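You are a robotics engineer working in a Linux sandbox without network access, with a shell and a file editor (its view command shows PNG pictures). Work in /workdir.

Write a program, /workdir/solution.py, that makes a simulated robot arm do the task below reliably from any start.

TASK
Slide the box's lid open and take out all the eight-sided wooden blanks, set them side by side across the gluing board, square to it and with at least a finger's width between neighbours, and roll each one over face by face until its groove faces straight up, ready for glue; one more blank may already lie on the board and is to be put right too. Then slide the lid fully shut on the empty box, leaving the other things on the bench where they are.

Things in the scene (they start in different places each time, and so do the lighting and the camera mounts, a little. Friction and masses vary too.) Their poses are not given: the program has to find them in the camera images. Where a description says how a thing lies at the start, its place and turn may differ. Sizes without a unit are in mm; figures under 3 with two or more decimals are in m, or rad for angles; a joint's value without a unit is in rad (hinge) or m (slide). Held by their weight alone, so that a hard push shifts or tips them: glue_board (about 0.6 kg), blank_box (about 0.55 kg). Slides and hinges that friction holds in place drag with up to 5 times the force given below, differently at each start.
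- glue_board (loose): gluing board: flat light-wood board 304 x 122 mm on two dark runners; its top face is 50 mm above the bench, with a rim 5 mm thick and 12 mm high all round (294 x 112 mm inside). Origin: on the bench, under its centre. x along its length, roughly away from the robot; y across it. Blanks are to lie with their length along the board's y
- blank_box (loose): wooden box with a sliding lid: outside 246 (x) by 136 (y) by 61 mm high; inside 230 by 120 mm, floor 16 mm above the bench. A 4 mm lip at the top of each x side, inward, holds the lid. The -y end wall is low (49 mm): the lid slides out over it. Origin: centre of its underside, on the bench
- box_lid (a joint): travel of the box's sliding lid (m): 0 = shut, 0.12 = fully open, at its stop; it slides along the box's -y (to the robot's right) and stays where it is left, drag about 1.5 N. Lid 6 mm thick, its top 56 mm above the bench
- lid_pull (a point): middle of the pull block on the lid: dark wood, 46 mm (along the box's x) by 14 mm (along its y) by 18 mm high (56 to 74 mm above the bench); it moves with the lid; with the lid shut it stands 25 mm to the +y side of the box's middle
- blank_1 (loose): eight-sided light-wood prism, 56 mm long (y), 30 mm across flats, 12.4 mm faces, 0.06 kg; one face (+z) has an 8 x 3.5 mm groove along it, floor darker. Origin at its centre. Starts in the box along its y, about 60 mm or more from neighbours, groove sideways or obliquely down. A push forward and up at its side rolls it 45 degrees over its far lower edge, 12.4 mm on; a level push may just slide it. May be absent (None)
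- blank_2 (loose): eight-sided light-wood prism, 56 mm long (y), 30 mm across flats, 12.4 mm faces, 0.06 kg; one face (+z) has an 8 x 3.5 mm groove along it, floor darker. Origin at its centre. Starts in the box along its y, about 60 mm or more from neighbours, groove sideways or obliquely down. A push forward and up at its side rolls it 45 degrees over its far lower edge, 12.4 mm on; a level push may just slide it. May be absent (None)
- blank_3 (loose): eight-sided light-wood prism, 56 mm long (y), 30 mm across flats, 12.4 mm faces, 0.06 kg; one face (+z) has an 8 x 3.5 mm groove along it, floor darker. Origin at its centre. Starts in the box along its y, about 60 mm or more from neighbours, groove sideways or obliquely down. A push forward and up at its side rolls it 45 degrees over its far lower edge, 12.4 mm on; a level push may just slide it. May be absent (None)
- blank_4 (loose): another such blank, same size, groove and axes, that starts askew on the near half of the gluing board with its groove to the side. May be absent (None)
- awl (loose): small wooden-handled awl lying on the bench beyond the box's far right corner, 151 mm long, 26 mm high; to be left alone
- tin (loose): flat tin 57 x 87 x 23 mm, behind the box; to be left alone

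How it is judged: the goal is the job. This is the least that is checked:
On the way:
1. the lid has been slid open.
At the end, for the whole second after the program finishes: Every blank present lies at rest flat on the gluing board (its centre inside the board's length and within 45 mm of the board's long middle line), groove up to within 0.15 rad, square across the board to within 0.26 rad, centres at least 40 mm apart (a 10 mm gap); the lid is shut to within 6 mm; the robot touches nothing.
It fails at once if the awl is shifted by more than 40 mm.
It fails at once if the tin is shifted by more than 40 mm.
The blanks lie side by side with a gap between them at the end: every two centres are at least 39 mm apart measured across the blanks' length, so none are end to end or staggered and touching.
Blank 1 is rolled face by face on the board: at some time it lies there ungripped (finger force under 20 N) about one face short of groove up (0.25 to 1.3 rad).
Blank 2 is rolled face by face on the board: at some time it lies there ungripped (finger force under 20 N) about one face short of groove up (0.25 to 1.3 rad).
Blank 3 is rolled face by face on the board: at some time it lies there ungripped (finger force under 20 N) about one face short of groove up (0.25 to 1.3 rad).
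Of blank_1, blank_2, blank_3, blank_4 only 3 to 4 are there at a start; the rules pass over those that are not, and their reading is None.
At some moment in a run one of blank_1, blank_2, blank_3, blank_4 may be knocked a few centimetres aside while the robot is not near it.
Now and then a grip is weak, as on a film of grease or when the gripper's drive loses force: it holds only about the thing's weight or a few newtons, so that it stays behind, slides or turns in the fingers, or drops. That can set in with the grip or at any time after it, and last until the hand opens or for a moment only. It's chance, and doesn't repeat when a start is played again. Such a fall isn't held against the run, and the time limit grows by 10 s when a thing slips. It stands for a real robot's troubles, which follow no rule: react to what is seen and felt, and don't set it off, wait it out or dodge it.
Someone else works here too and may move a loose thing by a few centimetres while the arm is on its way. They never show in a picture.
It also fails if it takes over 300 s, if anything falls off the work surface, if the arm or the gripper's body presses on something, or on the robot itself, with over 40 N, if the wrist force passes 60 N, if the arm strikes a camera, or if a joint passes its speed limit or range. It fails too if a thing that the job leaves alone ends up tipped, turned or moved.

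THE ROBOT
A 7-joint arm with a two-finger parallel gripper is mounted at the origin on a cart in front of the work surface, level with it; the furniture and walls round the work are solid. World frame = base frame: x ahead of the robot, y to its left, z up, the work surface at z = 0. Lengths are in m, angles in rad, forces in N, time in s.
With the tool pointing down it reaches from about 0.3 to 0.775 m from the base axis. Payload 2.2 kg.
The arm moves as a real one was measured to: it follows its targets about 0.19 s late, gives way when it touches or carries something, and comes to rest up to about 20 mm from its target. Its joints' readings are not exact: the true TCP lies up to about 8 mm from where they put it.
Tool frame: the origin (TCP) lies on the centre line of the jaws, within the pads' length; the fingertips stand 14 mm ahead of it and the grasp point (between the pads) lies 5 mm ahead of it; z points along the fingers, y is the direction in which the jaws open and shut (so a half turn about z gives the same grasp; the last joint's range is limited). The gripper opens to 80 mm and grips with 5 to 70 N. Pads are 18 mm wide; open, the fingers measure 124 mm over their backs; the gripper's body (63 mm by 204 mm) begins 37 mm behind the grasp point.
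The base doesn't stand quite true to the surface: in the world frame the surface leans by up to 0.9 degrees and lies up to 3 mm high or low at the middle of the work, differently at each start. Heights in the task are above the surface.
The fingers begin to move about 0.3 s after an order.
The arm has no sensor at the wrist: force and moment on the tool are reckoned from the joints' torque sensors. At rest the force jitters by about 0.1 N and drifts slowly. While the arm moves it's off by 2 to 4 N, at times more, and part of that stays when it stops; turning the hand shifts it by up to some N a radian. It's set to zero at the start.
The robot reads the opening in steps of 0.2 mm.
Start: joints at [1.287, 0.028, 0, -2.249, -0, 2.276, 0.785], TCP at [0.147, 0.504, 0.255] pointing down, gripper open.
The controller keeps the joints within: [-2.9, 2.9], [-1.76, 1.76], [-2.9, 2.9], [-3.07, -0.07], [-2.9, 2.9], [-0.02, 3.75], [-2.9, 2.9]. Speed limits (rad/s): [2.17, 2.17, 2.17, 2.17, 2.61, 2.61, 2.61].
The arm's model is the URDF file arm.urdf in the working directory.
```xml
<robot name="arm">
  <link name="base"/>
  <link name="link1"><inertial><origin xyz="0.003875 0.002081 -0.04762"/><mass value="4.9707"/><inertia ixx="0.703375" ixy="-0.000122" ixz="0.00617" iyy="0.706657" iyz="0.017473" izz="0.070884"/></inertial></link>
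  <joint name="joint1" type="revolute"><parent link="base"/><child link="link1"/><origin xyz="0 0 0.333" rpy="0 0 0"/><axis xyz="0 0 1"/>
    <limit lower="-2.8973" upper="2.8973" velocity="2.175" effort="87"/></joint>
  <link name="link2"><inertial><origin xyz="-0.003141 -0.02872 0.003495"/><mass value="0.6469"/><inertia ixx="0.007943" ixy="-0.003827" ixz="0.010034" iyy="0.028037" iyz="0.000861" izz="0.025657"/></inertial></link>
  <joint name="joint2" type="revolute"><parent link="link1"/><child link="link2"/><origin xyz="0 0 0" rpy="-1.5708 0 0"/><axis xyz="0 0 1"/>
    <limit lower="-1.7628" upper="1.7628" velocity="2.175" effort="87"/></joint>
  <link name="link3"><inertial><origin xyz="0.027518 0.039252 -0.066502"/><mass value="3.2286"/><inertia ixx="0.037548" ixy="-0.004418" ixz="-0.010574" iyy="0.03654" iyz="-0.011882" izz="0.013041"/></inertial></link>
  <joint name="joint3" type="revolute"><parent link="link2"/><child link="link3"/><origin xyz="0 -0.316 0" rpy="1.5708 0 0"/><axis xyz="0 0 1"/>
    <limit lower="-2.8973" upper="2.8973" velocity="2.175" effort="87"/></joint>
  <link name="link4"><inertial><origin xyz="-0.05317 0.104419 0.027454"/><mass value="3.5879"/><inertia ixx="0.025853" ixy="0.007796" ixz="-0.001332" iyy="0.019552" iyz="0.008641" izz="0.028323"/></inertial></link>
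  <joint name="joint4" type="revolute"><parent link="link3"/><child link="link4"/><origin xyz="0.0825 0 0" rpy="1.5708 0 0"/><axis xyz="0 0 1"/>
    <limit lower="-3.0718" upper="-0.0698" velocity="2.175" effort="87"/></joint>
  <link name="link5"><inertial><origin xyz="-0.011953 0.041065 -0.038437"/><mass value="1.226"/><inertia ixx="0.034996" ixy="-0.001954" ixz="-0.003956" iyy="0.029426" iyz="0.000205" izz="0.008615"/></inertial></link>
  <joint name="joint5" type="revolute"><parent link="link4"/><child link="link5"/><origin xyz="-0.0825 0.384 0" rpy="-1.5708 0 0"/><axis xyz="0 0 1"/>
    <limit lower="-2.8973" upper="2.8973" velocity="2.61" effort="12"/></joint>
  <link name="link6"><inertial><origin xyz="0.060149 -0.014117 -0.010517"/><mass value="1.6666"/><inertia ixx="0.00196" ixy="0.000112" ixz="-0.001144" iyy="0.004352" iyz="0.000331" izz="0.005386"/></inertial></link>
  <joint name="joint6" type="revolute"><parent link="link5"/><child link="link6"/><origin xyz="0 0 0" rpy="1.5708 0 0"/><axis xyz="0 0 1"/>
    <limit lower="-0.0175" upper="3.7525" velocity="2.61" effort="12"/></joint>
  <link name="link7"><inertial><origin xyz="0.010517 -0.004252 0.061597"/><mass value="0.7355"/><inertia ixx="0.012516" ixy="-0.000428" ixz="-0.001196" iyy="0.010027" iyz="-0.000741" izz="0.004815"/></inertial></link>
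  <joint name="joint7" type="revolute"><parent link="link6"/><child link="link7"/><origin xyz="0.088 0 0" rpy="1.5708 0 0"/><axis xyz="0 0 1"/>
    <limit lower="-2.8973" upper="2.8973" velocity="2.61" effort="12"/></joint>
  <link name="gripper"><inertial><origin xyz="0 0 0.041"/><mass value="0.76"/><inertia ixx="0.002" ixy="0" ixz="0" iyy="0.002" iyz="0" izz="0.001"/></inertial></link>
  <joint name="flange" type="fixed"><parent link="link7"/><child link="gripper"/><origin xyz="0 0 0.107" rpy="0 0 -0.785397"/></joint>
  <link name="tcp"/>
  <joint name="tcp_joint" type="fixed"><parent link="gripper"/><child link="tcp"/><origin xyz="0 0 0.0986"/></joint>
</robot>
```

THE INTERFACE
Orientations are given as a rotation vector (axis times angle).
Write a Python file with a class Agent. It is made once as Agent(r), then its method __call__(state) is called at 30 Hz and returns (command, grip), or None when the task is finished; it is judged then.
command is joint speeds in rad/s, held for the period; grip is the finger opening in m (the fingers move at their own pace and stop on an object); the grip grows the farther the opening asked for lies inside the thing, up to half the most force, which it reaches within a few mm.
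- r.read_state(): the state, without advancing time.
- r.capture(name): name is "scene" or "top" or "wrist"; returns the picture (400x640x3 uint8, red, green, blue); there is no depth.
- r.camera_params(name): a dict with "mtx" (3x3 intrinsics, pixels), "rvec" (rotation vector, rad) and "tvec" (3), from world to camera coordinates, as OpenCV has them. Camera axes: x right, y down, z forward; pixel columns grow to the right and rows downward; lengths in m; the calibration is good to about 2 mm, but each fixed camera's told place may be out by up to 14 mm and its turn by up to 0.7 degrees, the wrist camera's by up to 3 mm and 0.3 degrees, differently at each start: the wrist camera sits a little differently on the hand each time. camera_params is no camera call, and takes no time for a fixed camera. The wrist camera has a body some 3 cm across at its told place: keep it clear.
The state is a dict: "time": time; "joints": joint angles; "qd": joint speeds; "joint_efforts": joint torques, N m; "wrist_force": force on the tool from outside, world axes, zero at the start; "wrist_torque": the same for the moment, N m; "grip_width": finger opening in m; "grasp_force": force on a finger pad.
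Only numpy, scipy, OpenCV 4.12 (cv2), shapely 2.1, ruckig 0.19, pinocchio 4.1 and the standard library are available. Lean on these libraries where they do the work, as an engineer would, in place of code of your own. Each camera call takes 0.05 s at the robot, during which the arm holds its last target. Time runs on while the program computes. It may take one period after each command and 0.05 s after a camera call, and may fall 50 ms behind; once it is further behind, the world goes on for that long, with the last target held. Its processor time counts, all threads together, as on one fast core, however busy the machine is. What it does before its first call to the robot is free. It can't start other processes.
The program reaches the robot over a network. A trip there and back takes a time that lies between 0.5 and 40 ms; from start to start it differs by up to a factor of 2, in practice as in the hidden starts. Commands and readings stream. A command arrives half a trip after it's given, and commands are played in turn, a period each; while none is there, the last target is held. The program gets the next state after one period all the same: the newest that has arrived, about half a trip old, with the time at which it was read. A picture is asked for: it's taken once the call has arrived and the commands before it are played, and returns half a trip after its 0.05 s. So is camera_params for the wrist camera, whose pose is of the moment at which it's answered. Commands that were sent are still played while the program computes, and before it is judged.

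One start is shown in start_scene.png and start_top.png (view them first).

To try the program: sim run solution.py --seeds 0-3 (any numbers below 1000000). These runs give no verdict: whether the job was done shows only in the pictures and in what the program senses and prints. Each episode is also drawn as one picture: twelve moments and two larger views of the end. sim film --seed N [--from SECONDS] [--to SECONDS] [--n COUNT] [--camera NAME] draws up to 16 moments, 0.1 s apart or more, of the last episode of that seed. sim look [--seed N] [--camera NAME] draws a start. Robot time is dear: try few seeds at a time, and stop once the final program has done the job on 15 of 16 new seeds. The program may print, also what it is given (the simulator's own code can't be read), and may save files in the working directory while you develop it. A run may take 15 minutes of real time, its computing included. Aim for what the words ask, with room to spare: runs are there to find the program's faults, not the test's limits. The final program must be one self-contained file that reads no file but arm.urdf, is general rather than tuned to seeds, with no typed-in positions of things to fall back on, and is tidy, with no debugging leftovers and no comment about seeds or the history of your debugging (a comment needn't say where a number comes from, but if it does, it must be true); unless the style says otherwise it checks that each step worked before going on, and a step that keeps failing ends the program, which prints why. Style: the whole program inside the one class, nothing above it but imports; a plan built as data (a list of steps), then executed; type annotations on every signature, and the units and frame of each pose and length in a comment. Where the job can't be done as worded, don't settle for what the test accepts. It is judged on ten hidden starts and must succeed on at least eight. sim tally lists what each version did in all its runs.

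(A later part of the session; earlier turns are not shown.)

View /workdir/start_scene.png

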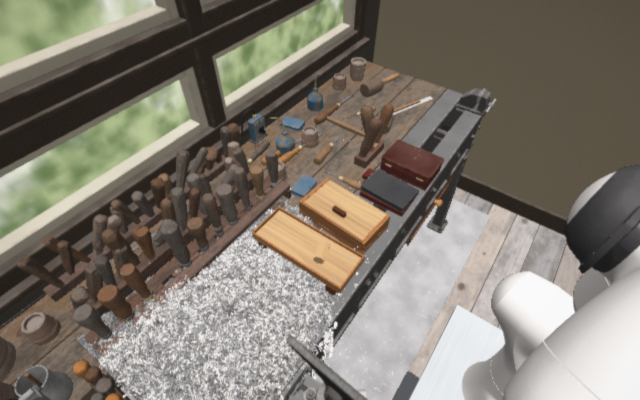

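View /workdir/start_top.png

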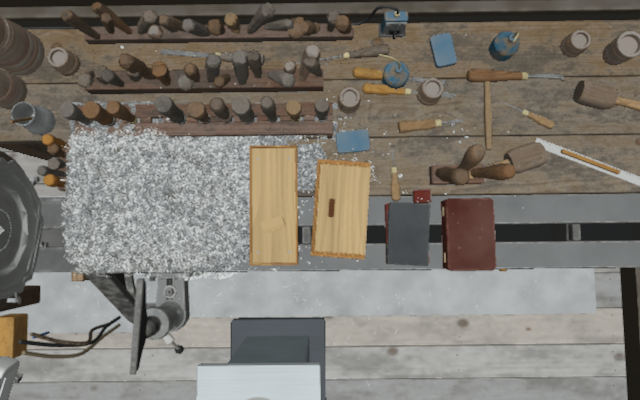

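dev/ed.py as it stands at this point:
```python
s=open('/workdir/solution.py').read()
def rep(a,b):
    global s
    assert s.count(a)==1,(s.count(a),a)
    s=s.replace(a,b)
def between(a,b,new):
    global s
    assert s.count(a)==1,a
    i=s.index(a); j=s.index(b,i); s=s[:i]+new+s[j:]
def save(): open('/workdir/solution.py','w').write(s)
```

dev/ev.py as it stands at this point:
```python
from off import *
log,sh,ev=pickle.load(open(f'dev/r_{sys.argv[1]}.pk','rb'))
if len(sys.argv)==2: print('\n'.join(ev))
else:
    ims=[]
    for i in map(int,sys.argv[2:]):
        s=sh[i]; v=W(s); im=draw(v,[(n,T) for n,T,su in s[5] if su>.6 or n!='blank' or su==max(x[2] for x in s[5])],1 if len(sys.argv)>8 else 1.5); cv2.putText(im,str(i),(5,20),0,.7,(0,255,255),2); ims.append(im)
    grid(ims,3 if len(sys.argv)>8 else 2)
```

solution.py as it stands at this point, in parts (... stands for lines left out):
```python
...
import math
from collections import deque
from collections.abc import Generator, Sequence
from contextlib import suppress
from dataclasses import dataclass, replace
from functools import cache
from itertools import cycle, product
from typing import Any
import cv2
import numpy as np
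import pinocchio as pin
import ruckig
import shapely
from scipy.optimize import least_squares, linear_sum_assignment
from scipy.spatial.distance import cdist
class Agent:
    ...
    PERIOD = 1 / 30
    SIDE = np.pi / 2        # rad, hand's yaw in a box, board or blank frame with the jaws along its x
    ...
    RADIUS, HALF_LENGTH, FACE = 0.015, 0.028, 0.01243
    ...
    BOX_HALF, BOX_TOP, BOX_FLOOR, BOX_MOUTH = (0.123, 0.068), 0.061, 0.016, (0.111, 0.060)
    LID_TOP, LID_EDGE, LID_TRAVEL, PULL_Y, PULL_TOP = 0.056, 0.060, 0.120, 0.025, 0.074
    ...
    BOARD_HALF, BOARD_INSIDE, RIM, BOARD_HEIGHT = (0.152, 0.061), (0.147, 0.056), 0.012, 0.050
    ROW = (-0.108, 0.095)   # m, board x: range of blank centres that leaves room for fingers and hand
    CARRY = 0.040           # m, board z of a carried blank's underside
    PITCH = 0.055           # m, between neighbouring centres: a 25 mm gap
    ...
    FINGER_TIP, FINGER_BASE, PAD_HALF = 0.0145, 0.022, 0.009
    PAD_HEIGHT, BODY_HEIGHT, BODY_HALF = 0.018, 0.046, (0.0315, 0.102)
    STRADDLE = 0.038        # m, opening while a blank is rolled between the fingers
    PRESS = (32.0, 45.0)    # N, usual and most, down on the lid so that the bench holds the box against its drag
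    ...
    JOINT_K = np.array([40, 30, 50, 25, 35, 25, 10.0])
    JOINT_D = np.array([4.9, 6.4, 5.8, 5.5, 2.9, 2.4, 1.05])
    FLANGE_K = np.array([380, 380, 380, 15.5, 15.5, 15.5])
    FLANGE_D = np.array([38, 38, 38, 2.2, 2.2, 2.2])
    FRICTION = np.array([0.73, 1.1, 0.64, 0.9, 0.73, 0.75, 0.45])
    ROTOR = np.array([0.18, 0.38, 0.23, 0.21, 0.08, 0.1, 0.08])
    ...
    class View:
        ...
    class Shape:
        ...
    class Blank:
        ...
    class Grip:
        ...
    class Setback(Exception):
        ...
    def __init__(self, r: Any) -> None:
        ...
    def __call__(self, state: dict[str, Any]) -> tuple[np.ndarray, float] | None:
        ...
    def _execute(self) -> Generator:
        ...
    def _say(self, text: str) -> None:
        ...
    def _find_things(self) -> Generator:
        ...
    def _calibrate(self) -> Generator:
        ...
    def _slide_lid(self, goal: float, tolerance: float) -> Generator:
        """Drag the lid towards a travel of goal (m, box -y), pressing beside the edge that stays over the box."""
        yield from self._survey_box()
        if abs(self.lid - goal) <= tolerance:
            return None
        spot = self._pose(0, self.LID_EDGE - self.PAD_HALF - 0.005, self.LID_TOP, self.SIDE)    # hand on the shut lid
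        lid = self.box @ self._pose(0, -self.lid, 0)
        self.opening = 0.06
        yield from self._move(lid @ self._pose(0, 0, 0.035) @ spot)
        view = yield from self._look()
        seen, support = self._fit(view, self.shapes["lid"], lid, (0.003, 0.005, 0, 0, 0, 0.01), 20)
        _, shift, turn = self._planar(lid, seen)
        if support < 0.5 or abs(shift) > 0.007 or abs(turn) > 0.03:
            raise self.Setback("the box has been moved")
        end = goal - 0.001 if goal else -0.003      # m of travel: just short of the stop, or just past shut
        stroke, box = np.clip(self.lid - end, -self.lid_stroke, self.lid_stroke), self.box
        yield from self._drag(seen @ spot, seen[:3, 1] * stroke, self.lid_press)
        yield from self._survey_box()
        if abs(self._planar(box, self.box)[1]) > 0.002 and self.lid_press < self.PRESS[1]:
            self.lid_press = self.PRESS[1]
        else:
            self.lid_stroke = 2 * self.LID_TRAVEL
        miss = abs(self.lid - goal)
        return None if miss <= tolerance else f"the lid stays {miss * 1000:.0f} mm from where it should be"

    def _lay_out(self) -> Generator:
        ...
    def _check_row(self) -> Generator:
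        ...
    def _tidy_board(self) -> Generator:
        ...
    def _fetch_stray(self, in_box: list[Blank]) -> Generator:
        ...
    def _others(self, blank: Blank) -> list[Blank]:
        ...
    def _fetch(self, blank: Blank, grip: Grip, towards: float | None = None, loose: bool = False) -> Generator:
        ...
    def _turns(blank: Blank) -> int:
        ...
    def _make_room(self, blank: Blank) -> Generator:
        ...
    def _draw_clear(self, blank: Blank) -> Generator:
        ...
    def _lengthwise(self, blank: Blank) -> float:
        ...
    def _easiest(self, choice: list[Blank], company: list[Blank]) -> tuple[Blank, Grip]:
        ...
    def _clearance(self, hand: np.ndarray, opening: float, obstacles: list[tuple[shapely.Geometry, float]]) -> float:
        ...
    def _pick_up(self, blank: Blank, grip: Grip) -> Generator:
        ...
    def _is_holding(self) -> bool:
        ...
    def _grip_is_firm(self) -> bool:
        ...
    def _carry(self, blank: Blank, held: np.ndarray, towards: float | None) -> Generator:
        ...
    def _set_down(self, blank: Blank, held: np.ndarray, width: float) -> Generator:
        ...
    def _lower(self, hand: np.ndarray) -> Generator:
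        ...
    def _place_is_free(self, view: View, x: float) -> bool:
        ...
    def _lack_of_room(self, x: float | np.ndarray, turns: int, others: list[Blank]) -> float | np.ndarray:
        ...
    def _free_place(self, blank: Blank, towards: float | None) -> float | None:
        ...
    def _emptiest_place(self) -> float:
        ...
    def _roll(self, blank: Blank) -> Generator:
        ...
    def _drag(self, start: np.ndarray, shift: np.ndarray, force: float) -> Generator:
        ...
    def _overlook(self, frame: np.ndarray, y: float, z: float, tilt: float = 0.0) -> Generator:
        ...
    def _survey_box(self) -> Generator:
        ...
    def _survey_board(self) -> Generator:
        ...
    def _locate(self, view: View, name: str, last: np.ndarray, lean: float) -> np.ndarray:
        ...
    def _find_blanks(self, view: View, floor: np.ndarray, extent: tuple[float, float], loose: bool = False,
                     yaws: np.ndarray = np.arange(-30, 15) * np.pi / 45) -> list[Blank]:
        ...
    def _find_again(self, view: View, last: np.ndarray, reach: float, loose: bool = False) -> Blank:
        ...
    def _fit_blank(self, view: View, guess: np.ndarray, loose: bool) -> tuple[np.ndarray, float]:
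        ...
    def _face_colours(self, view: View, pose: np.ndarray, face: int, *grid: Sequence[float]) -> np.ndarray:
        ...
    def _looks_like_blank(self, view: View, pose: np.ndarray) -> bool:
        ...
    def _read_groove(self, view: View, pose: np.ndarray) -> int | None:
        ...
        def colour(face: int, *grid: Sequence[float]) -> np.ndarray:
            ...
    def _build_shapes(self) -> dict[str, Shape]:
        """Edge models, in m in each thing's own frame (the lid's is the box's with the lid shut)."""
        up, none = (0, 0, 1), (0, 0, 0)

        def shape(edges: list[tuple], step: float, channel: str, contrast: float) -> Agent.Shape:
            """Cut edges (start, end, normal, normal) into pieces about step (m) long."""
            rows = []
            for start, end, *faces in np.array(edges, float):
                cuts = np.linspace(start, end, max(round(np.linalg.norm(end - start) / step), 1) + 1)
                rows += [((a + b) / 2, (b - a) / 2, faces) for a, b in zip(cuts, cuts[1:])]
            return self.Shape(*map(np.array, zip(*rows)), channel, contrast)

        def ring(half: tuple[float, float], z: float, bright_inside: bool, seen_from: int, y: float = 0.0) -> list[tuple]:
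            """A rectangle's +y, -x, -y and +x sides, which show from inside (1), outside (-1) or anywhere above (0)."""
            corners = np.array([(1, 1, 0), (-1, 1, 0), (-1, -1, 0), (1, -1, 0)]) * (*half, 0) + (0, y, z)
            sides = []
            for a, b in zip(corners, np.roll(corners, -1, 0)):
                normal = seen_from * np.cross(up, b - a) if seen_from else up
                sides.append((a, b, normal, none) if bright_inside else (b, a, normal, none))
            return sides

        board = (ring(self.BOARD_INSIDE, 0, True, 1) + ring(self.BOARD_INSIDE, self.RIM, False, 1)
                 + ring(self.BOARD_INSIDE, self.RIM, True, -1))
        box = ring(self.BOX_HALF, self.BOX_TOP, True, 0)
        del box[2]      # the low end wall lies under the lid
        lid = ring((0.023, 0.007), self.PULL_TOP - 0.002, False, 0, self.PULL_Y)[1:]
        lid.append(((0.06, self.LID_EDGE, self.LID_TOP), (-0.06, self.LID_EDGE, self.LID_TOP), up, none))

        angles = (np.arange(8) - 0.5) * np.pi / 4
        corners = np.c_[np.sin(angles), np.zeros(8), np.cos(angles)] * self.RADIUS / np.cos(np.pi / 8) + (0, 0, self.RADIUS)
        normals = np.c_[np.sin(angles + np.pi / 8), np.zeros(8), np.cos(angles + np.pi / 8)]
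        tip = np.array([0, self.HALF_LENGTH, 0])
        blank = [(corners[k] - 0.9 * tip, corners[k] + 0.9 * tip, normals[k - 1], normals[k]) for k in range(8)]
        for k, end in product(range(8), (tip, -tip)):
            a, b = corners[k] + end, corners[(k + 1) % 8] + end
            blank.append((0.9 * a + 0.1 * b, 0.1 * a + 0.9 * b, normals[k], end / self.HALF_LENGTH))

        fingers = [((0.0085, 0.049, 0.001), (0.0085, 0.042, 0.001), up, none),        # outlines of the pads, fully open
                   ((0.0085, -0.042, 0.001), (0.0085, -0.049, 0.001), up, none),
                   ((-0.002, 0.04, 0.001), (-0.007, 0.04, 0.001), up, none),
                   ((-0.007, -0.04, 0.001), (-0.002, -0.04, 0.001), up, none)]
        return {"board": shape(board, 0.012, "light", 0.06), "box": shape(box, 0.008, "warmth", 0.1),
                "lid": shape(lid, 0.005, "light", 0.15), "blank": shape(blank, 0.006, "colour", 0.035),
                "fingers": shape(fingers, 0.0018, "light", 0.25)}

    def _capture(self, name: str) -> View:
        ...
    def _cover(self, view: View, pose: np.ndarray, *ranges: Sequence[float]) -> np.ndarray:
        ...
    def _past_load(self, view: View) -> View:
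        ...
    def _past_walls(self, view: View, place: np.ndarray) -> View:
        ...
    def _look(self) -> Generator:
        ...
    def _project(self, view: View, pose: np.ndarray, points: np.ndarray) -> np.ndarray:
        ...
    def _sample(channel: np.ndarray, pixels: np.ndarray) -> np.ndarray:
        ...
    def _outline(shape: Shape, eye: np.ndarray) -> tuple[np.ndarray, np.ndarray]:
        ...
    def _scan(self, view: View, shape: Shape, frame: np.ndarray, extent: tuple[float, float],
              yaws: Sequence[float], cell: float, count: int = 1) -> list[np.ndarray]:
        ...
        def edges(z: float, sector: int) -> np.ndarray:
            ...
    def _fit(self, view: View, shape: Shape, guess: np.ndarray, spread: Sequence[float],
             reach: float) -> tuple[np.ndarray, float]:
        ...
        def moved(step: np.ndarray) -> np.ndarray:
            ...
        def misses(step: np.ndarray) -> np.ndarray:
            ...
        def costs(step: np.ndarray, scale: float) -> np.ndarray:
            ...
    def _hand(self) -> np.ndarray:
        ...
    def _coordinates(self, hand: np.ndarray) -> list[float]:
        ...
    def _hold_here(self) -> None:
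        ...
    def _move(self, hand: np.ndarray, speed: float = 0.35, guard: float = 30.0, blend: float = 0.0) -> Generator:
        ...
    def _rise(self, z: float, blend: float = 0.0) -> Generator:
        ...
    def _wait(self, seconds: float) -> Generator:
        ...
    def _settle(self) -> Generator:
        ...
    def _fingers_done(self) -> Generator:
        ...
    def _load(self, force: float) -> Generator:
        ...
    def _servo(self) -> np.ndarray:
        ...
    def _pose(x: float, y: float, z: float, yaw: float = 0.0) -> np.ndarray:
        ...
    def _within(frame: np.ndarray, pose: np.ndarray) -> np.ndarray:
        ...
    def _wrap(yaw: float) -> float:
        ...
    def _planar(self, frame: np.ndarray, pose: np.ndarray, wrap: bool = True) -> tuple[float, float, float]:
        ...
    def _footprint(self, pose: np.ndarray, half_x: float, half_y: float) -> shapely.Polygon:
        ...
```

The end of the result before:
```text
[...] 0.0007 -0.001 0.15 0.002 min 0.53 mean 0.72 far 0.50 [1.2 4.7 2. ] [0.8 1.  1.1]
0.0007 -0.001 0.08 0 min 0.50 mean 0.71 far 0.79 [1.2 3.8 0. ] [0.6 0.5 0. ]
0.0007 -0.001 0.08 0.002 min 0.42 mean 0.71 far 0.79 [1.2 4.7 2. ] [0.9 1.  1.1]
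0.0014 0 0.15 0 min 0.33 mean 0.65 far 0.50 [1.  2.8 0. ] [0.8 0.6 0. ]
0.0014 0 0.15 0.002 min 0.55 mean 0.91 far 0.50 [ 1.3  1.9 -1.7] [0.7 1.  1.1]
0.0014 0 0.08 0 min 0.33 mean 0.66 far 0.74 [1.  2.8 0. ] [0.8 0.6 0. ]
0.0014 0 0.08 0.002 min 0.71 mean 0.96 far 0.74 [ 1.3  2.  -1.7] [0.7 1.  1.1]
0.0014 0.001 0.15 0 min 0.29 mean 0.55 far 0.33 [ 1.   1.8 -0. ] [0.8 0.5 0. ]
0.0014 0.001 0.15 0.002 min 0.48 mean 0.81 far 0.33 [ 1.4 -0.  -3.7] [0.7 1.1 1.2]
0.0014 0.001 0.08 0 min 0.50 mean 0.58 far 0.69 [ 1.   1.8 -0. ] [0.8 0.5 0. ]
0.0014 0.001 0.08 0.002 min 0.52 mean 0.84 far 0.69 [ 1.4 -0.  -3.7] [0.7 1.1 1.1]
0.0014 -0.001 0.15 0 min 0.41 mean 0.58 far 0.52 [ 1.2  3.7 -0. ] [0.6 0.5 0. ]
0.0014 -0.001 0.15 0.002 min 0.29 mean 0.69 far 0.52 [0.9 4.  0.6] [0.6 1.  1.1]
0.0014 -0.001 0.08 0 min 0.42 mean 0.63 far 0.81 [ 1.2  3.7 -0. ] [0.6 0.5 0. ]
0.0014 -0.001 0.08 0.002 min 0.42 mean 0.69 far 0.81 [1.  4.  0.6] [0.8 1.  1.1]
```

```bash
cd /workdir && cat > dev/e12.py <<'E'
from ed import *
rep('self.PULL_TOP - 0.002, False, 0, self.PULL_Y)[1:]','self.PULL_TOP - 0.0013, False, 0, self.PULL_Y)[1:]      # the pull is rounded')
rep('shape(lid, 0.005, "light", 0.15)','shape(lid, 0.005, "light", 0.08)')
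rep('lid, (0.003, 0.005, 0, 0, 0, 0.01), 20)','lid, (0.003, 0.005, 0.002, 0, 0, 0.01), 20)')
rep('if support < 0.5 or abs(shift) > 0.007','if support < 0.4 or abs(shift) > 0.008')
save()
E
cd dev && python e12.py && cd .. && for t in 147201 160788 173990; do echo == $t; python dev/ev.py $t | grep -v "^[0-9.]* load" | awk 'NR>18' | cut -c1-150 | head -90; done
```

```text
== 147201
27.7 SAY done: slide the lid open
29.6 #11 board [ 0.5659  0.007   0.0522 -0.0167  0.0022  0.0565] 1.00
29.6 #11   blank(board) [-0.0606  0.0142  0.      0.3862] groove -2 [0.87] hand [ 71.4779  10.1246 180.4989]
31.5 #12   blank(board) [-0.0627  0.016  -0.0005  0.3881] groove -2 [0.94] hand [ 1.45   -3.0207 43.6716]
35.5 #13 board [ 0.5645  0.0067  0.0516 -0.0167  0.0023  0.0602] 0.96
37.8 #14   blank(board) [ 0.0695  0.0007 -0.0006  0.0007] groove -2 [0.88] hand [ 0.242  -0.5649  8.0765]
39.9 #15   blank(board) [ 0.0805  0.0003 -0.0008 -0.0024] groove -1 [1.] hand [ 0.8638  0.3319 22.8276]
42.0 #16   blank(board) [ 0.0924  0.0002 -0.0008 -0.0013] groove 0 [0.88] hand [-0.0381  0.075  22.3928]
43.9 #17 board [ 0.5658  0.007   0.0526 -0.0155 -0.0003  0.0586] 1.00
43.9 #17   blank(board) [0.051  0.0403 0.     0.0336] groove 0 [0.85] hand [-49.591   15.7357 178.3682]
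46.1 #18   blank(board) [ 0.0501  0.0353 -0.002   0.0297] groove 0 [0.61] hand [ 0.4784  5.0478 43.9907]
49.7 #19 board [ 0.5641  0.0071  0.0518 -0.0155 -0.0002  0.0615] 1.00
53.9 #20 board [ 0.566   0.007   0.0524 -0.0157  0.0016  0.0585] 1.00
53.9 #20   blank(board) [ 0.051  -0.0078 -0.      0.002 ] groove 0 [0.92] hand [-51.4426  62.1029 179.4431]
56.2 #21 box [ 0.5531 -0.211   0.0023 -0.017   0.0011  0.0306] 1.00
56.2 #21 lid [ 0.557  -0.3274  0.0043 -0.017   0.0011  0.0306] 1.00
56.2 #21   blank(board) [-0.023  -0.205  -0.0376 -0.065 ] groove None [0.91] hand [ -1.5161 -15.6634 214.0023]
56.2 #21   blank(board) [-0.0861 -0.2151 -0.0375 -0.1082] groove None [0.9] hand [ 60.7847   1.142  214.0023]
56.2 #21   blank(board) [ 0.0359 -0.2228 -0.0375 -0.0582] groove None [0.88] hand [-61.4689  -1.2567 214.0023]
58.4 #22   blank(board) [-0.022  -0.2018 -0.0363 -0.0587] groove 3 [0.93] hand [-0.7566 -2.7108 60.8276]
63.0 SAY lay out and roll the blanks: the blank slipped out of the fingers
64.4 #23 board [ 0.566   0.0067  0.0526 -0.0126  0.0003  0.0583] 1.00
64.4 #23   blank(board) [ 0.0511 -0.0076  0.      0.002 ] groove 0 [0.92] hand [-51.108   62.8277 178.4046]
66.8 #24 box [ 0.5531 -0.2112  0.0023 -0.0166 -0.0001  0.0318] 1.00
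66.8 #24 lid [ 0.557  -0.3276  0.0042 -0.0166 -0.0001  0.0318] 1.00
66.8 #24   blank(board) [-0.0862 -0.215  -0.037  -0.1055] groove None [0.9] hand [ 60.6364   0.2584 214.0638]
66.8 #24   blank(board) [ 0.0358 -0.2228 -0.037  -0.0589] groove None [0.9] hand [-61.6491  -2.0142 214.0638]
68.3 #25   blank(board) [-0.0553 -0.1157 -0.0533 -0.0548] groove 1 [] hand [ 56.9019 -31.7811 243.0835]
70.4 #26   blank(board) [-0.0539 -0.1121 -0.0512 -0.0546] groove 1 [] hand [-0.6676  3.9233 76.9353]
75.2 #27 board [ 0.5642  0.0101  0.052  -0.0126  0.0003  0.063 ] 1.00
77.6 #28   blank(board) [-0.095   0.0001 -0.0004  0.0008] groove 1 [1.] hand [0.2408 7.9122 8.5666]
79.7 #29   blank(board) [-0.1076  0.0003 -0.0002  0.0009] groove 0 [0.88] hand [ 0.426  -0.3111 22.4465]
81.8 #30 board [ 0.5658  0.0066  0.0523 -0.0133  0.0008  0.0585] 1.00
81.8 #30   blank(board) [ 0.0511 -0.0077  0.      0.0021] groove 0 [0.92] hand [-51.2209  62.7459 179.4854]
81.8 #30   blank(board) [-0.1058 -0.0027  0.     -0.0042] groove 0 [0.83] hand [105.3211  58.146  179.4854]
84.0 #31 box [ 0.553  -0.2116  0.0023 -0.0173  0.0004  0.0316] 1.00
84.0 #31 lid [ 0.5571 -0.3279  0.0043 -0.0173  0.0004  0.0316] 1.00
84.0 #31   blank(board) [ 0.0359 -0.223  -0.0369 -0.0596] groove None [0.93] hand [-61.603   -1.6399 214.0699]
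84.0 #31   blank(board) [-0.0861 -0.2152 -0.0369 -0.1058] groove None [0.9] hand [ 60.6758   0.6254 214.0699]
86.2 #32   blank(board) [ 0.0367 -0.2204 -0.0359 -0.0527] groove -3 [0.96] hand [-1.1542 -2.1148 60.0894]
90.8 SAY lay out and roll the blanks: the blank slipped out of the fingers
92.2 #33 board [ 0.5661  0.0069  0.0525 -0.0127  0.0023  0.0569] 1.00
92.2 #33   blank(board) [ 0.051  -0.0077 -0.      0.0023] groove 0 [0.93] hand [-51.8245  61.8084 178.7047]
92.2 #33   blank(board) [-0.1059 -0.0029  0.     -0.0028] groove 0 [0.87] hand [104.7818  57.2268 178.7047]
94.5 #34 box [ 0.553  -0.2112  0.0023 -0.0171  0.002   0.0318] 1.00
94.5 #34 lid [ 0.5569 -0.3275  0.0043 -0.0171  0.002   0.0318] 1.00
94.5 #34   blank(board) [ 0.0113 -0.1986 -0.0371  0.1117] groove None [0.94] hand [-39.2279 -19.1523 214.0165]
94.5 #34   blank(board) [-0.0859 -0.2153 -0.037  -0.1087] groove None [0.93] hand [ 60.645   -0.0796 214.0165]
96.6 #35   blank(board) [ 0.0118 -0.1959 -0.0359  0.1427] groove -3 [1.] hand [-1.2118 -2.1711 60.164 ]
101.3 SAY lay out and roll the blanks: the blank slipped out of the fingers
102.7 #36 board [ 0.5661  0.0069  0.0526 -0.0157  0.0029  0.0571] 1.00
102.7 #36   blank(board) [ 0.051  -0.0078  0.      0.0028] groove 0 [0.92] hand [-51.2442  61.6389 179.0462]
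102.7 #36   blank(board) [-0.1059 -0.0029 -0.     -0.0019] groove 0 [0.87] hand [105.3357  56.838  179.0462]
104.9 #37 box [ 0.553  -0.2112  0.0023 -0.0171  0.0025  0.0319] 1.00
104.9 #37 lid [ 0.5569 -0.3276  0.0043 -0.0171  0.0025  0.0319] 1.00
104.9 #37   blank(board) [-0.086  -0.2152 -0.0377 -0.1048] groove None [0.9] hand [ 60.6348   0.8217 213.9988]
106.5 #38   blank(board) [-0.0839 -0.2141 -0.0356 -0.1096] groove 2 [] hand [ 76.2107  72.2972 225.3132]
109.6 #39   blank(board) [ 0.0586 -0.0193 -0.0553  0.0073] groove None [] hand [-58.7184  18.5509 245.3501]
109.6 #39   blank(board) [-0.1219 -0.0123 -0.0485 -0.0103] groove None [] hand [121.4713  12.3417 238.4778]
111.7 #40   blank(board) [ 0.0546 -0.0214 -0.0529  0.0212] groove None [] hand [ 3.5525 -5.6995 78.6448]
113.1 SAY lay out and roll the blanks: the hand met something in its way
115.2 #41 board [ 0.5665  0.0073  0.0524 -0.0148 -0.0016  0.0608] 1.00
115.2 #41   blank(board) [ 0.0516 -0.0077 -0.      0.02  ] groove 0 [0.88] hand [-49.8969  62.2851 178.9924]
115.2 #41   blank(board) [-0.1058 -0.0029  0.     -0.0034] groove 0 [0.83] hand [106.0136  56.8172 178.9924]
117.5 #42 box [ 0.553  -0.2115  0.0023 -0.017  -0.0021  0.0318] 1.00
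117.5 #42 lid [ 0.5573 -0.3278  0.0043 -0.017  -0.0021  0.0318] 1.00
117.5 #42   blank(board) [-0.0874 -0.2156 -0.0373 -0.1082] groove None [0.9] hand [ 60.5642   0.9825 214.1197]
119.0 #43   blank(board) [-0.0852 -0.2142 -0.0349 -0.111 ] groove 2 [] hand [ 77.3903  72.6306 224.6335]
122.0 #44   blank(board) [-0.1351 -0.0134 -0.025   0.0656] groove None [] hand [135.5483   3.297  214.9231]
124.8 SAY lay out and roll the blanks: the blank is not where it was
127.6 #46 board [ 0.5668  0.007   0.0524 -0.0156  0.0006  0.0599] 1.00
127.6 #46   blank(board) [ 0.0514 -0.0078  0.      0.021 ] groove 0 [0.88] hand [-51.2497  63.4306 179.4723]
127.6 #46   blank(board) [-0.1059 -0.003   0.     -0.0023] groove 0 [0.83] hand [104.58    57.7414 179.4723]
130.0 #47 box [ 0.553  -0.2112  0.0023 -0.0171  0.0002  0.0309] 1.00
130.0 #47 lid [ 0.5571 -0.3275  0.0043 -0.0171  0.0002  0.0309] 1.00
130.0 #47   blank(board) [-0.0873 -0.215  -0.0375 -0.1073] groove None [0.9] hand [ 60.589    0.5696 213.9311]
131.6 #48   blank(board) [ 0.0321 -0.0904 -0.0494 -0.047 ] groove 1 [] hand [-29.3969 -61.6055 239.1329]
133.6 SAY lay out and roll the blanks: the blank is not where it was
135.6 #50 board [ 0.5668  0.0071  0.0524 -0.0142  0.0011  0.0588] 1.00
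135.6 #50   blank(board) [ 0.0514 -0.0077  0.      0.0215] groove 0 [0.92] hand [-50.5604  62.5519 179.3602]
135.6 #50   blank(board) [-0.1059 -0.003  -0.     -0.0018] groove 0 [0.87] hand [105.279   56.9028 179.3602]
137.8 #51 box [ 0.553  -0.2112  0.0023 -0.0169  0.0008  0.0306] 1.00
137.8 #51 lid [ 0.5571 -0.3275  0.0043 -0.0169  0.0008  0.0306] 1.00
137.8 #51   blank(board) [-0.0871 -0.2153 -0.0372 -0.1101] groove None [0.93] hand [ 60.6019   0.5846 213.9575]
139.4 #52   blank(board) [-0.019  -0.0793  0.0058 -1.5709] groove None [] hand [ 71.2156  18.8791 183.9086]
142.8 SAY lay out and roll the blanks: the blank is not where it was
145.1 #54 board [ 0.5669  0.0071  0.0524 -0.0148  0.0017  0.0589] 1.00
145.1 #54   blank(board) [ 0.0513 -0.0077  0.      0.0219] groove 0 [0.88] hand [-50.4224  62.6116 179.4634]
145.1 #54   blank(board) [-0.1059 -0.003  -0.     -0.0023] groove 0 [0.87] hand [105.3511  56.9671 179.4634]
147.4 #55 box [ 0.553  -0.2114  0.0023 -0.0171  0.0014  0.0311] 1.00
== 160788
27.8 SAY done: slide the lid open
29.8 #11 board [ 0.5498  0.0244  0.0569 -0.0064  0.0043 -0.0681] 1.00
29.8 #11   blank(board) [-0.0571 -0.006   0.      0.0174] groove -2 [0.92] hand [ 56.921   54.6491 178.4472]
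31.9 #12   blank(board) [-0.0586 -0.0039 -0.001   0.0224] groove -2 [1.] hand [ 2.0286 -2.4594 44.2827]
35.9 #13 board [ 0.5486  0.0246  0.0561 -0.0064  0.0043 -0.0643] 0.96
38.2 #14   blank(board) [ 0.0695  0.0005 -0.001   0.0004] groove -2 [1.] hand [ 0.1366 -0.5942  8.3736]
40.3 #15   blank(board) [ 0.0813  0.0001 -0.0011 -0.0009] groove -1 [1.] hand [ 0.0993  0.3671 22.9064]
42.5 #16   blank(board) [ 0.0943 -0.     -0.0011 -0.0027] groove 0 [1.] hand [-1.1969  0.3473 22.3764]
44.4 #17 board [ 0.5497  0.0242  0.0572 -0.0079  0.0016 -0.067 ] 1.00
44.4 #17   blank(board) [ 0.0958 -0.0006 -0.     -0.0074] groove 0 [0.91] hand [-95.4763  54.5459 178.5254]
46.7 #18 box [ 0.5429 -0.2199  0.0039 -0.0092  0.0022  0.0104] 1.00
46.7 #18 lid [ 0.5447 -0.3364  0.0049 -0.0092  0.0022  0.0104] 1.00
46.7 #18   blank(board) [ 0.045  -0.239  -0.0392  0.0812] groove None [0.95] hand [-35.5995  -5.6881 213.9657]
46.7 #18   blank(board) [ 0.0762 -0.2481 -0.0392  0.022 ] groove None [0.84] hand [-66.1159   1.9494 213.9657]
49.6 #19   blank(board) [ 0.0477 -0.2371 -0.0377  0.0559] groove None [0.75] hand [-2.9593 -1.5316 61.1035]
54.3 #20 board [ 0.5497  0.024   0.0561 -0.0079  0.0016 -0.0644] 1.00
54.3 #20   blank(board) [ 0.0155 -0.0015  0.0393  0.0051] groove None [1.] hand [ 0.1632 -0.2702 19.0495]
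59.3 #21 board [ 0.5497  0.0243  0.0569 -0.0067  0.0025 -0.0671] 1.00
59.3 #21   blank(board) [ 0.0152 -0.0001  0.     -0.0037] groove -3 [0.93] hand [-15.623   54.3321 180.0757]
59.3 #21   blank(board) [ 0.0957 -0.0004  0.     -0.0073] groove 0 [0.91] hand [-96.3313  53.9891 180.0757]
61.4 #22   blank(board) [ 0.014   0.0011 -0.001   0.0003] groove -3 [0.96] hand [ 0.9449 -1.3742 43.2158]
64.6 #23 board [ 0.5498  0.0256  0.0561 -0.0067  0.0025 -0.0634] 1.00
67.0 #24   blank(board) [ 0.0025  0.0003 -0.001   0.0009] groove -3 [1.] hand [ 0.1299 -0.2995  8.1911]
69.0 #25   blank(board) [ 0.0141 -0.     -0.001  -0.001 ] groove -2 [1.] hand [ 0.4023  0.1214 22.9029]
71.2 #26   blank(board) [ 0.0259 -0.0002 -0.001  -0.0051] groove -1 [1.] hand [ 0.3454  0.2668 23.3951]
73.3 #27   blank(board) [ 0.0391 -0.0004 -0.001  -0.0093] groove 0 [1.] hand [-1.2913  0.0797 22.8687]
75.2 #28 board [ 0.5499  0.0242  0.0571 -0.006   0.0029 -0.0671] 1.00
75.2 #28   blank(board) [ 0.0957 -0.0005  0.     -0.0081] groove 0 [0.88] hand [-96.5163  54.66   178.3774]
75.2 #28   blank(board) [ 0.0402 -0.0016  0.     -0.0123] groove 0 [0.87] hand [-41.2915  56.0665 178.3774]
77.6 #29 box [ 0.5429 -0.2199  0.0039 -0.009   0.0033  0.01  ] 1.00
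77.6 #29 lid [ 0.5446 -0.3364  0.0049 -0.009   0.0033  0.01  ] 1.00
77.6 #29   blank(board) [ 0.0761 -0.2481 -0.0387  0.0349] groove None [0.94] hand [-66.3286   1.9807 214.0193]
79.7 #30   blank(board) [ 0.0771 -0.2452 -0.0373  0.0438] groove 2 [1.] hand [-1.5859 -2.4318 61.3894]
84.4 SAY lay out and roll the blanks: the blank slipped out of the fingers
85.8 #31 board [ 0.5498  0.0242  0.0572 -0.0072  0.0012 -0.0649] 1.00
85.8 #31   blank(board) [ 0.0958 -0.0006  0.     -0.0094] groove 0 [0.91] hand [-96.219   53.636  178.9428]
85.8 #31   blank(board) [ 0.0404 -0.0016  0.     -0.0147] groove 0 [0.9] hand [-41.0916  54.9292 178.9428]
88.2 #32 box [ 0.5429 -0.2195  0.0038 -0.009   0.0017  0.0114] 1.00
88.2 #32 lid [ 0.5445 -0.336   0.0049 -0.009   0.0017  0.0114] 1.00
88.2 #32   blank(board) [-0.0013 -0.2448 -0.0391 -0.4074] groove 1 [0.91] hand [ 10.9857   0.9651 214.1407]
90.3 #33   blank(board) [ 0.0003 -0.2411 -0.0378 -0.4054] groove 1 [0.94] hand [ 0.1289 -3.5986 62.3682]
94.2 SAY lay out and roll the blanks: the grip did not hold
96.1 #34 board [ 0.55    0.0245  0.0571 -0.0062  0.0032 -0.067 ] 1.00
96.1 #34   blank(board) [ 0.0402 -0.0016 -0.     -0.0127] groove 0 [0.9] hand [-41.8771  54.1643 178.8356]
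96.1 #34   blank(board) [ 0.0957 -0.0004  0.     -0.0058] groove 0 [0.88] hand [-96.9722  52.9979 178.8356]
98.3 #35 box [ 0.5429 -0.2198  0.0038 -0.009   0.0037  0.0105] 1.00
98.3 #35 lid [ 0.5446 -0.3362  0.0049 -0.009   0.0037  0.0105] 1.00
98.3 #35   blank(board) [-0.0003 -0.2456 -0.0387 -0.4216] groove 1 [0.95] hand [ 10.1718   1.3992 214.1053]
100.2 #36   blank(board) [ 0.0014 -0.2416 -0.0376 -0.4024] groove 1 [0.94] hand [ 0.0588 -4.3122 62.7448]
105.0 SAY lay out and roll the blanks: the blank slipped out of the fingers
106.4 #37 board [ 0.5499  0.0242  0.0572 -0.0066  0.0029 -0.0683] 1.00
106.4 #37   blank(board) [ 0.0402 -0.0015  0.     -0.0119] groove 0 [0.9] hand [-41.3808  55.4183 178.8419]
106.4 #37   blank(board) [ 0.0957 -0.0004 -0.     -0.006 ] groove 0 [0.87] hand [-96.5188  54.1894 178.8419]
108.8 #38 box [ 0.5429 -0.2195  0.0038 -0.009   0.0034  0.0111] 1.00
108.8 #38 lid [ 0.5444 -0.336   0.0049 -0.009   0.0034  0.0111] 1.00
110.5 #39   blank(board) [-0.068  -0.0882 -0.0506  0.277 ] groove 0 [] hand [ 48.3216 -78.3387 240.7048]
112.7 SAY lay out and roll the blanks: the blank is not where it was
114.7 #41 board [ 0.5498  0.0246  0.0571 -0.0076  0.0019 -0.0671] 1.00
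114.7 #41   blank(board) [ 0.0957 -0.0006  0.     -0.0086] groove 0 [0.91] hand [-95.9572  53.1241 179.0132]
114.7 #41   blank(board) [ 0.0403 -0.0016  0.     -0.0134] groove 0 [0.87] hand [-40.7845  54.4629 179.0132]
117.0 #42 box [ 0.5429 -0.2195  0.0038 -0.0091  0.0025  0.0107] 1.00
117.0 #42 lid [ 0.5447 -0.336   0.0049 -0.0091  0.0025  0.0107] 1.00
118.7 #43   blank(board) [-0.0679 -0.0884 -0.0502  0.2799] groove 0 [] hand [ 48.0801 -78.2078 240.3472]
118.7 #43   blank(board) [ 0.0608 -0.0902 -0.0477  0.043 ] groove None [] hand [-63.3685 -57.4935 237.8415]
120.9 SAY lay out and roll the blanks: the blank is not where it was
123.2 #45 board [ 0.5499  0.0243  0.0569 -0.0054  0.0044 -0.0692] 1.00
123.2 #45   blank(board) [ 0.0401 -0.0016  0.     -0.0115] groove 0 [0.9] hand [-41.4121  56.4163 179.3352]
123.2 #45   blank(board) [ 0.0956 -0.0004 -0.     -0.0054] groove 0 [0.88] hand [-96.5499  55.2254 179.3352]
125.5 #46 box [ 0.5429 -0.2196  0.0038 -0.009   0.0048  0.0104] 1.00
125.5 #46 lid [ 0.5445 -0.336   0.0049 -0.009   0.0048  0.0104] 1.00
127.2 #47   blank(board) [-0.0678 -0.0882 -0.0503  0.2778] groove 0 [] hand [ 48.0096 -78.3471 240.4626]
129.3 SAY lay out and roll the blanks: the blank is not where it was
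131.3 #49 board [ 0.5499  0.0243  0.0571 -0.0042  0.0035 -0.0682] 1.00
131.3 #49   blank(board) [ 0.0956 -0.0003  0.     -0.0053] groove 0 [0.91] hand [-95.9332  53.853  178.5924]
131.3 #49   blank(board) [ 0.0402 -0.0013 -0.     -0.0123] groove 0 [0.9] hand [-40.8434  54.9424 178.5924]
133.7 #50 box [ 0.5428 -0.2196  0.0038 -0.0089  0.0038  0.0115] 1.00
133.7 #50 lid [ 0.5446 -0.3361  0.0048 -0.0089  0.0038  0.0115] 1.00
135.5 #51   blank(board) [-0.0678 -0.0882 -0.0496  0.2786] groove 0 [] hand [ 48.0116 -78.347  239.7112]
137.7 SAY lay out and roll the blanks: the blank is not where it was
139.7 #53 board [ 0.5499  0.0245  0.0571 -0.0085  0.0028 -0.0679] 1.00
139.7 #53   blank(board) [ 0.0957 -0.0005  0.     -0.0076] groove 0 [0.88] hand [-96.0194  52.714  179.0598]
139.7 #53   blank(board) [ 0.0402 -0.0016  0.     -0.0133] groove 0 [0.87] hand [-40.8756  54.0246 179.0598]
142.1 #54 box [ 0.5429 -0.2196  0.0038 -0.0092  0.0035  0.0108] 1.00
142.1 #54 lid [ 0.5446 -0.336   0.0049 -0.0092  0.0035  0.0108] 1.00
143.8 #55   blank(board) [-0.0679 -0.0885 -0.0508  0.2794] groove 0 [] hand [ 48.1519 -78.1755 240.9628]
145.9 SAY lay out and roll the blanks: the blank is not where it was
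147.9 #57 board [ 0.5499  0.0246  0.0571 -0.0067  0.0025 -0.0684] 1.00
147.9 #57   blank(board) [ 0.0403 -0.0016  0.     -0.0117] groove 0 [0.9] hand [-40.9661  55.1233 178.7456]
147.9 #57   blank(board) [ 0.0957 -0.0004  0.     -0.0058] groove 0 [0.88] hand [-96.0799  53.8327 178.7456]
150.3 #58 box [ 0.5429 -0.2195  0.0038 -0.009   0.003   0.0105] 1.00
== 173990
27.6 SAY done: slide the lid open
29.6 #11 board [ 0.554   0.0205  0.053  -0.0199 -0.0167 -0.065 ] 1.00
29.6 #11   blank(board) [-0.0527  0.0124  0.     -0.4326] groove -2 [1.] hand [ 32.8966  57.875  181.7383]
32.1 #12   blank(board) [-0.0531  0.0145 -0.0006 -0.4304] groove -2 [1.] hand [ 1.6015 -1.9896 43.2143]
36.0 #13 board [ 0.5528  0.0207  0.0521 -0.02   -0.0167 -0.0616] 0.96
38.4 #14   blank(board) [ 0.0694  0.0004 -0.001  -0.0044] groove -2 [1.] hand [ 0.1755 -0.3397  8.2302]
40.5 #15   blank(board) [ 0.082  -0.     -0.0009 -0.0051] groove -1 [1.] hand [-0.6853  0.2795 23.0446]
42.5 #16   blank(board) [ 0.0942 -0.0002 -0.0009 -0.003 ] groove 0 [1.] hand [-0.2968 -0.1403 22.4476]
44.6 #17 board [ 0.5539  0.02    0.053  -0.0153 -0.0189 -0.0637] 1.00
44.6 #17   blank(board) [ 0.0957 -0.0007  0.     -0.0066] groove 0 [0.92] hand [-95.3853  56.2247 179.3217]
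47.0 #18 box [ 0.5317 -0.2192  0.003  -0.0212 -0.0188 -0.0626] 1.00
47.0 #18 lid [ 0.5247 -0.3373  0.0055 -0.0212 -0.0188 -0.0626] 1.00
47.0 #18   blank(board) [-0.0659 -0.2516 -0.0375 -0.068 ] groove None [1.] hand [ 57.7764  11.2559 213.7606]
47.0 #18   blank(board) [ 0.0326 -0.2307 -0.0376 -0.216 ] groove None [1.] hand [-36.3267 -21.929  213.7606]
47.0 #18   blank(board) [ 0.0706 -0.2461 -0.0375 -0.1257] groove None [0.96] hand [-77.7776  -8.0514 213.7606]
49.0 #19   blank(board) [-0.0646 -0.2473 -0.0365 -0.0571] groove 2 [0.96] hand [-0.5818 -3.9629 61.8312]
53.7 SAY lay out and roll the blanks: the blank slipped out of the fingers
55.2 #20 board [ 0.5541  0.0203  0.0533 -0.0202 -0.0171 -0.0653] 1.00
55.2 #20   blank(board) [ 0.0957 -0.0009  0.     -0.0052] groove 0 [0.92] hand [-97.2988  53.3358 178.8714]
57.5 #21 box [ 0.5317 -0.219   0.003  -0.0212 -0.0171 -0.0638] 1.00
57.5 #21 lid [ 0.5243 -0.3371  0.0055 -0.0212 -0.0171 -0.0638] 1.00
57.5 #21   blank(board) [ 0.0329 -0.2307 -0.0391 -0.2158] groove None [1.] hand [-36.784  -21.6052 213.8498]
57.5 #21   blank(board) [ 0.0709 -0.246  -0.0391 -0.1257] groove None [0.96] hand [-78.2366  -7.7473 213.8498]
57.5 #21   blank(board) [-0.0588 -0.2133 -0.0391  0.3475] groove None [0.93] hand [ 37.6578 -46.227  213.8498]
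59.6 #22   blank(board) [-0.0577 -0.2091 -0.0375  0.355 ] groove None [1.] hand [-2.3473 -3.38   62.0019]
64.3 SAY lay out and roll the blanks: the blank slipped out of the fingers
65.7 #23 board [ 0.5538  0.0206  0.0532 -0.0218 -0.0207 -0.0616] 1.00
65.7 #23   blank(board) [ 0.0958 -0.0011 -0.     -0.0087] groove 0 [0.87] hand [-95.262   53.8715 178.7975]
68.1 #24 box [ 0.5318 -0.2191  0.0029 -0.0216 -0.0207 -0.0635] 1.00
68.1 #24 lid [ 0.5245 -0.3372  0.0055 -0.0216 -0.0207 -0.0635] 1.00
68.1 #24   blank(board) [ 0.0323 -0.231  -0.0394 -0.2196] groove None [1.] hand [-37.1974 -21.1183 214.1544]
68.1 #24   blank(board) [ 0.0703 -0.2465 -0.0394 -0.1297] groove None [0.96] hand [-78.5423  -7.2572 214.1544]
73.3 #26   blank(board) [ 0.1099 -0.01   -0.0473 -0.0025] groove None [] hand [-109.9294    8.5955  237.2578]
75.5 SAY lay out and roll the blanks: the blank is not where it was
77.6 #28 board [ 0.5541  0.0201  0.0531 -0.0196 -0.0158 -0.0657] 1.00
77.6 #28   blank(board) [ 0.0964 -0.0009  0.      0.0258] groove 0 [0.88] hand [-95.9721  59.0957 179.8583]
79.8 #29 box [ 0.5317 -0.2191  0.0029 -0.0213 -0.0158 -0.064 ] 1.00
79.8 #29 lid [ 0.5244 -0.3372  0.0054 -0.0213 -0.0158 -0.064 ] 1.00
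79.8 #29   blank(board) [ 0.033  -0.2306 -0.0387 -0.2156] groove None [1.] hand [-36.871  -21.3861 213.9563]
79.8 #29   blank(board) [ 0.0711 -0.2459 -0.0387 -0.1254] groove None [0.96] hand [-78.3277  -7.5608 213.9563]
84.9 #31   blank(board) [ 0.1108 -0.0093 -0.0478  0.0326] groove None [] hand [-110.4834   11.801   237.8105]
87.2 SAY lay out and roll the blanks: the blank is not where it was
89.4 #33 board [ 0.554   0.02    0.0531 -0.0224 -0.0171 -0.0647] 1.00
89.4 #33   blank(board) [ 0.0975 -0.0011  0.      0.0595] groove 0 [0.88] hand [-93.242   61.0596 179.8095]
91.7 #34 box [ 0.5318 -0.219   0.003  -0.0215 -0.0171 -0.0637] 1.00
91.7 #34 lid [ 0.5245 -0.3372  0.0055 -0.0215 -0.0171 -0.0637] 1.00
91.7 #34   blank(board) [ 0.0329 -0.2302 -0.0393 -0.218 ] groove None [1.] hand [-36.7548 -21.2164 213.6524]
91.7 #34   blank(board) [ 0.0709 -0.2457 -0.0393 -0.1258] groove None [0.96] hand [-78.2078  -7.16   213.6524]
93.4 #35   blank(board) [-0.0129 -0.0904  0.0083  0.0032] groove None [] hand [ 12.6374 -60.184  181.6886]
96.0 SAY lay out and roll the blanks: the blank is not where it was
97.8 #37 board [ 0.554   0.0201  0.053  -0.0177 -0.0173 -0.0648] 1.00
97.8 #37   blank(board) [ 0.0975 -0.0008  0.      0.0619] groove 0 [0.88] hand [-93.7045  62.122  179.2594]
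100.1 #38 box [ 0.5317 -0.219   0.0029 -0.0211 -0.0172 -0.0641] 1.00
100.1 #38 lid [ 0.5244 -0.3371  0.0055 -0.0211 -0.0172 -0.0641] 1.00
100.1 #38   blank(board) [ 0.0329 -0.2306 -0.0382 -0.2165] groove None [1.] hand [-36.5748 -21.8428 213.9866]
100.1 #38   blank(board) [ 0.071  -0.2459 -0.0381 -0.1259] groove None [0.96] hand [-78.0706  -8.002  213.9866]
101.8 #39   blank(board) [-0.013  -0.0907  0.0084  0.0054] groove None [] hand [ 12.4953 -59.7426 181.6196]
104.4 SAY lay out and roll the blanks: the blank is not where it was
106.1 #41 board [ 0.5539  0.0201  0.053  -0.0206 -0.0179 -0.0642] 1.00
106.1 #41   blank(board) [ 0.0976 -0.001   0.      0.06  ] groove 0 [0.91] hand [-93.7775  60.6962 179.5332]
108.5 #42 box [ 0.5318 -0.2191  0.0029 -0.0214 -0.0179 -0.0641] 1.00
108.5 #42 lid [ 0.5246 -0.3372  0.0054 -0.0214 -0.0179 -0.0641] 1.00
108.5 #42   blank(board) [ 0.0329 -0.2306 -0.039  -0.2185] groove None [1.] hand [-37.0153 -21.3511 214.2494]
108.5 #42   blank(board) [ 0.0709 -0.246  -0.0389 -0.1265] groove None [0.96] hand [-78.4671  -7.3779 214.2494]
110.3 #43   blank(board) [ 0.0555 -0.0898 -0.0539  0.0748] groove 1 [] hand [-59.8849 -55.5646 243.7555]
112.4 #44   blank(board) [ 0.0572 -0.0933 -0.0544  0.0114] groove None [] hand [ -0.9538 -12.9471  80.0219]
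116.0 SAY lay out and roll the blanks: the grip did not hold
118.7 #45 board [ 0.5541  0.0201  0.053  -0.0187 -0.0157 -0.0663] 1.00
118.7 #45   blank(board) [ 0.0975 -0.0007  0.      0.0616] groove 0 [0.92] hand [-94.6593  61.4693 178.9812]
121.0 #46 box [ 0.5317 -0.2191  0.0029 -0.0211 -0.0157 -0.0639] 1.00
121.0 #46 lid [ 0.5244 -0.3372  0.0054 -0.0211 -0.0157 -0.0639] 1.00
121.0 #46   blank(board) [ 0.0332 -0.2306 -0.0385 -0.2152] groove None [1.] hand [-36.867  -21.6662 214.0956]
121.0 #46   blank(board) [ 0.0713 -0.2459 -0.0385 -0.1249] groove None [0.92] hand [-78.3603  -7.8222 214.0956]
125.8 #48   blank(board) [ 0.0971 -0.0009 -0.0013  0.058 ] groove 0 [] hand [-97.0312   5.438  191.3097]
125.8 #48   blank(board) [ 0.0972 -0.001  -0.0014  0.058 ] groove 0 [] hand [-97.0881   5.4684 191.4659]
129.2 #49   blank(board) [ 0.0344 -0.2313 -0.0401 -0.2058] groove None [] hand [-30.29   -23.8851 230.3019]
129.2 #49   blank(board) [ 0.0713 -0.2453 -0.0369 -0.13  ] groove None [] hand [-70.3628 -12.4892 227.0063]
129.2 #49   blank(board) [ 0.1127 -0.1944  0.0143  0.0284] groove 0 [] hand [-114.2895  -50.9105  175.8331]
129.2 #49   blank(board) [ 0.062  -0.2386  0.0073 -0.1326] groove None [] hand [-60.2626 -18.0651 182.8213]
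131.4 SAY lay out and roll the blanks: the blank is not where it was
133.3 #51 board [ 0.554   0.0206  0.0531 -0.0197 -0.017  -0.0637] 1.00
133.3 #51   blank(board) [ 0.0975 -0.0011  0.      0.0603] groove 0 [0.88] hand [-92.9059  59.4546 179.1457]
135.7 #52 box [ 0.5317 -0.219   0.0029 -0.0212 -0.017  -0.0638] 1.00
135.7 #52 lid [ 0.5245 -0.3371  0.0055 -0.0212 -0.017  -0.0638] 1.00
135.7 #52   blank(board) [ 0.0327 -0.231  -0.0387 -0.2168] groove None [1.] hand [-36.6903 -21.7448 213.8268]
135.7 #52   blank(board) [ 0.0707 -0.2464 -0.0387 -0.1275] groove None [0.96] hand [-78.1415  -7.957  213.8268]
137.3 #53   blank(board) [ 0.0473 -0.0911 -0.0214  0.0683] groove 1 [] hand [-51.3277 -55.9532 211.3426]
140.8 SAY lay out and roll the blanks: the blank is not where it was
142.8 #55 board [ 0.554   0.0205  0.0531 -0.0173 -0.0179 -0.0643] 1.00
142.8 #55   blank(board) [ 0.0976 -0.0008  0.      0.0612] groove 0 [0.92] hand [-93.9983  60.6293 179.2975]
```

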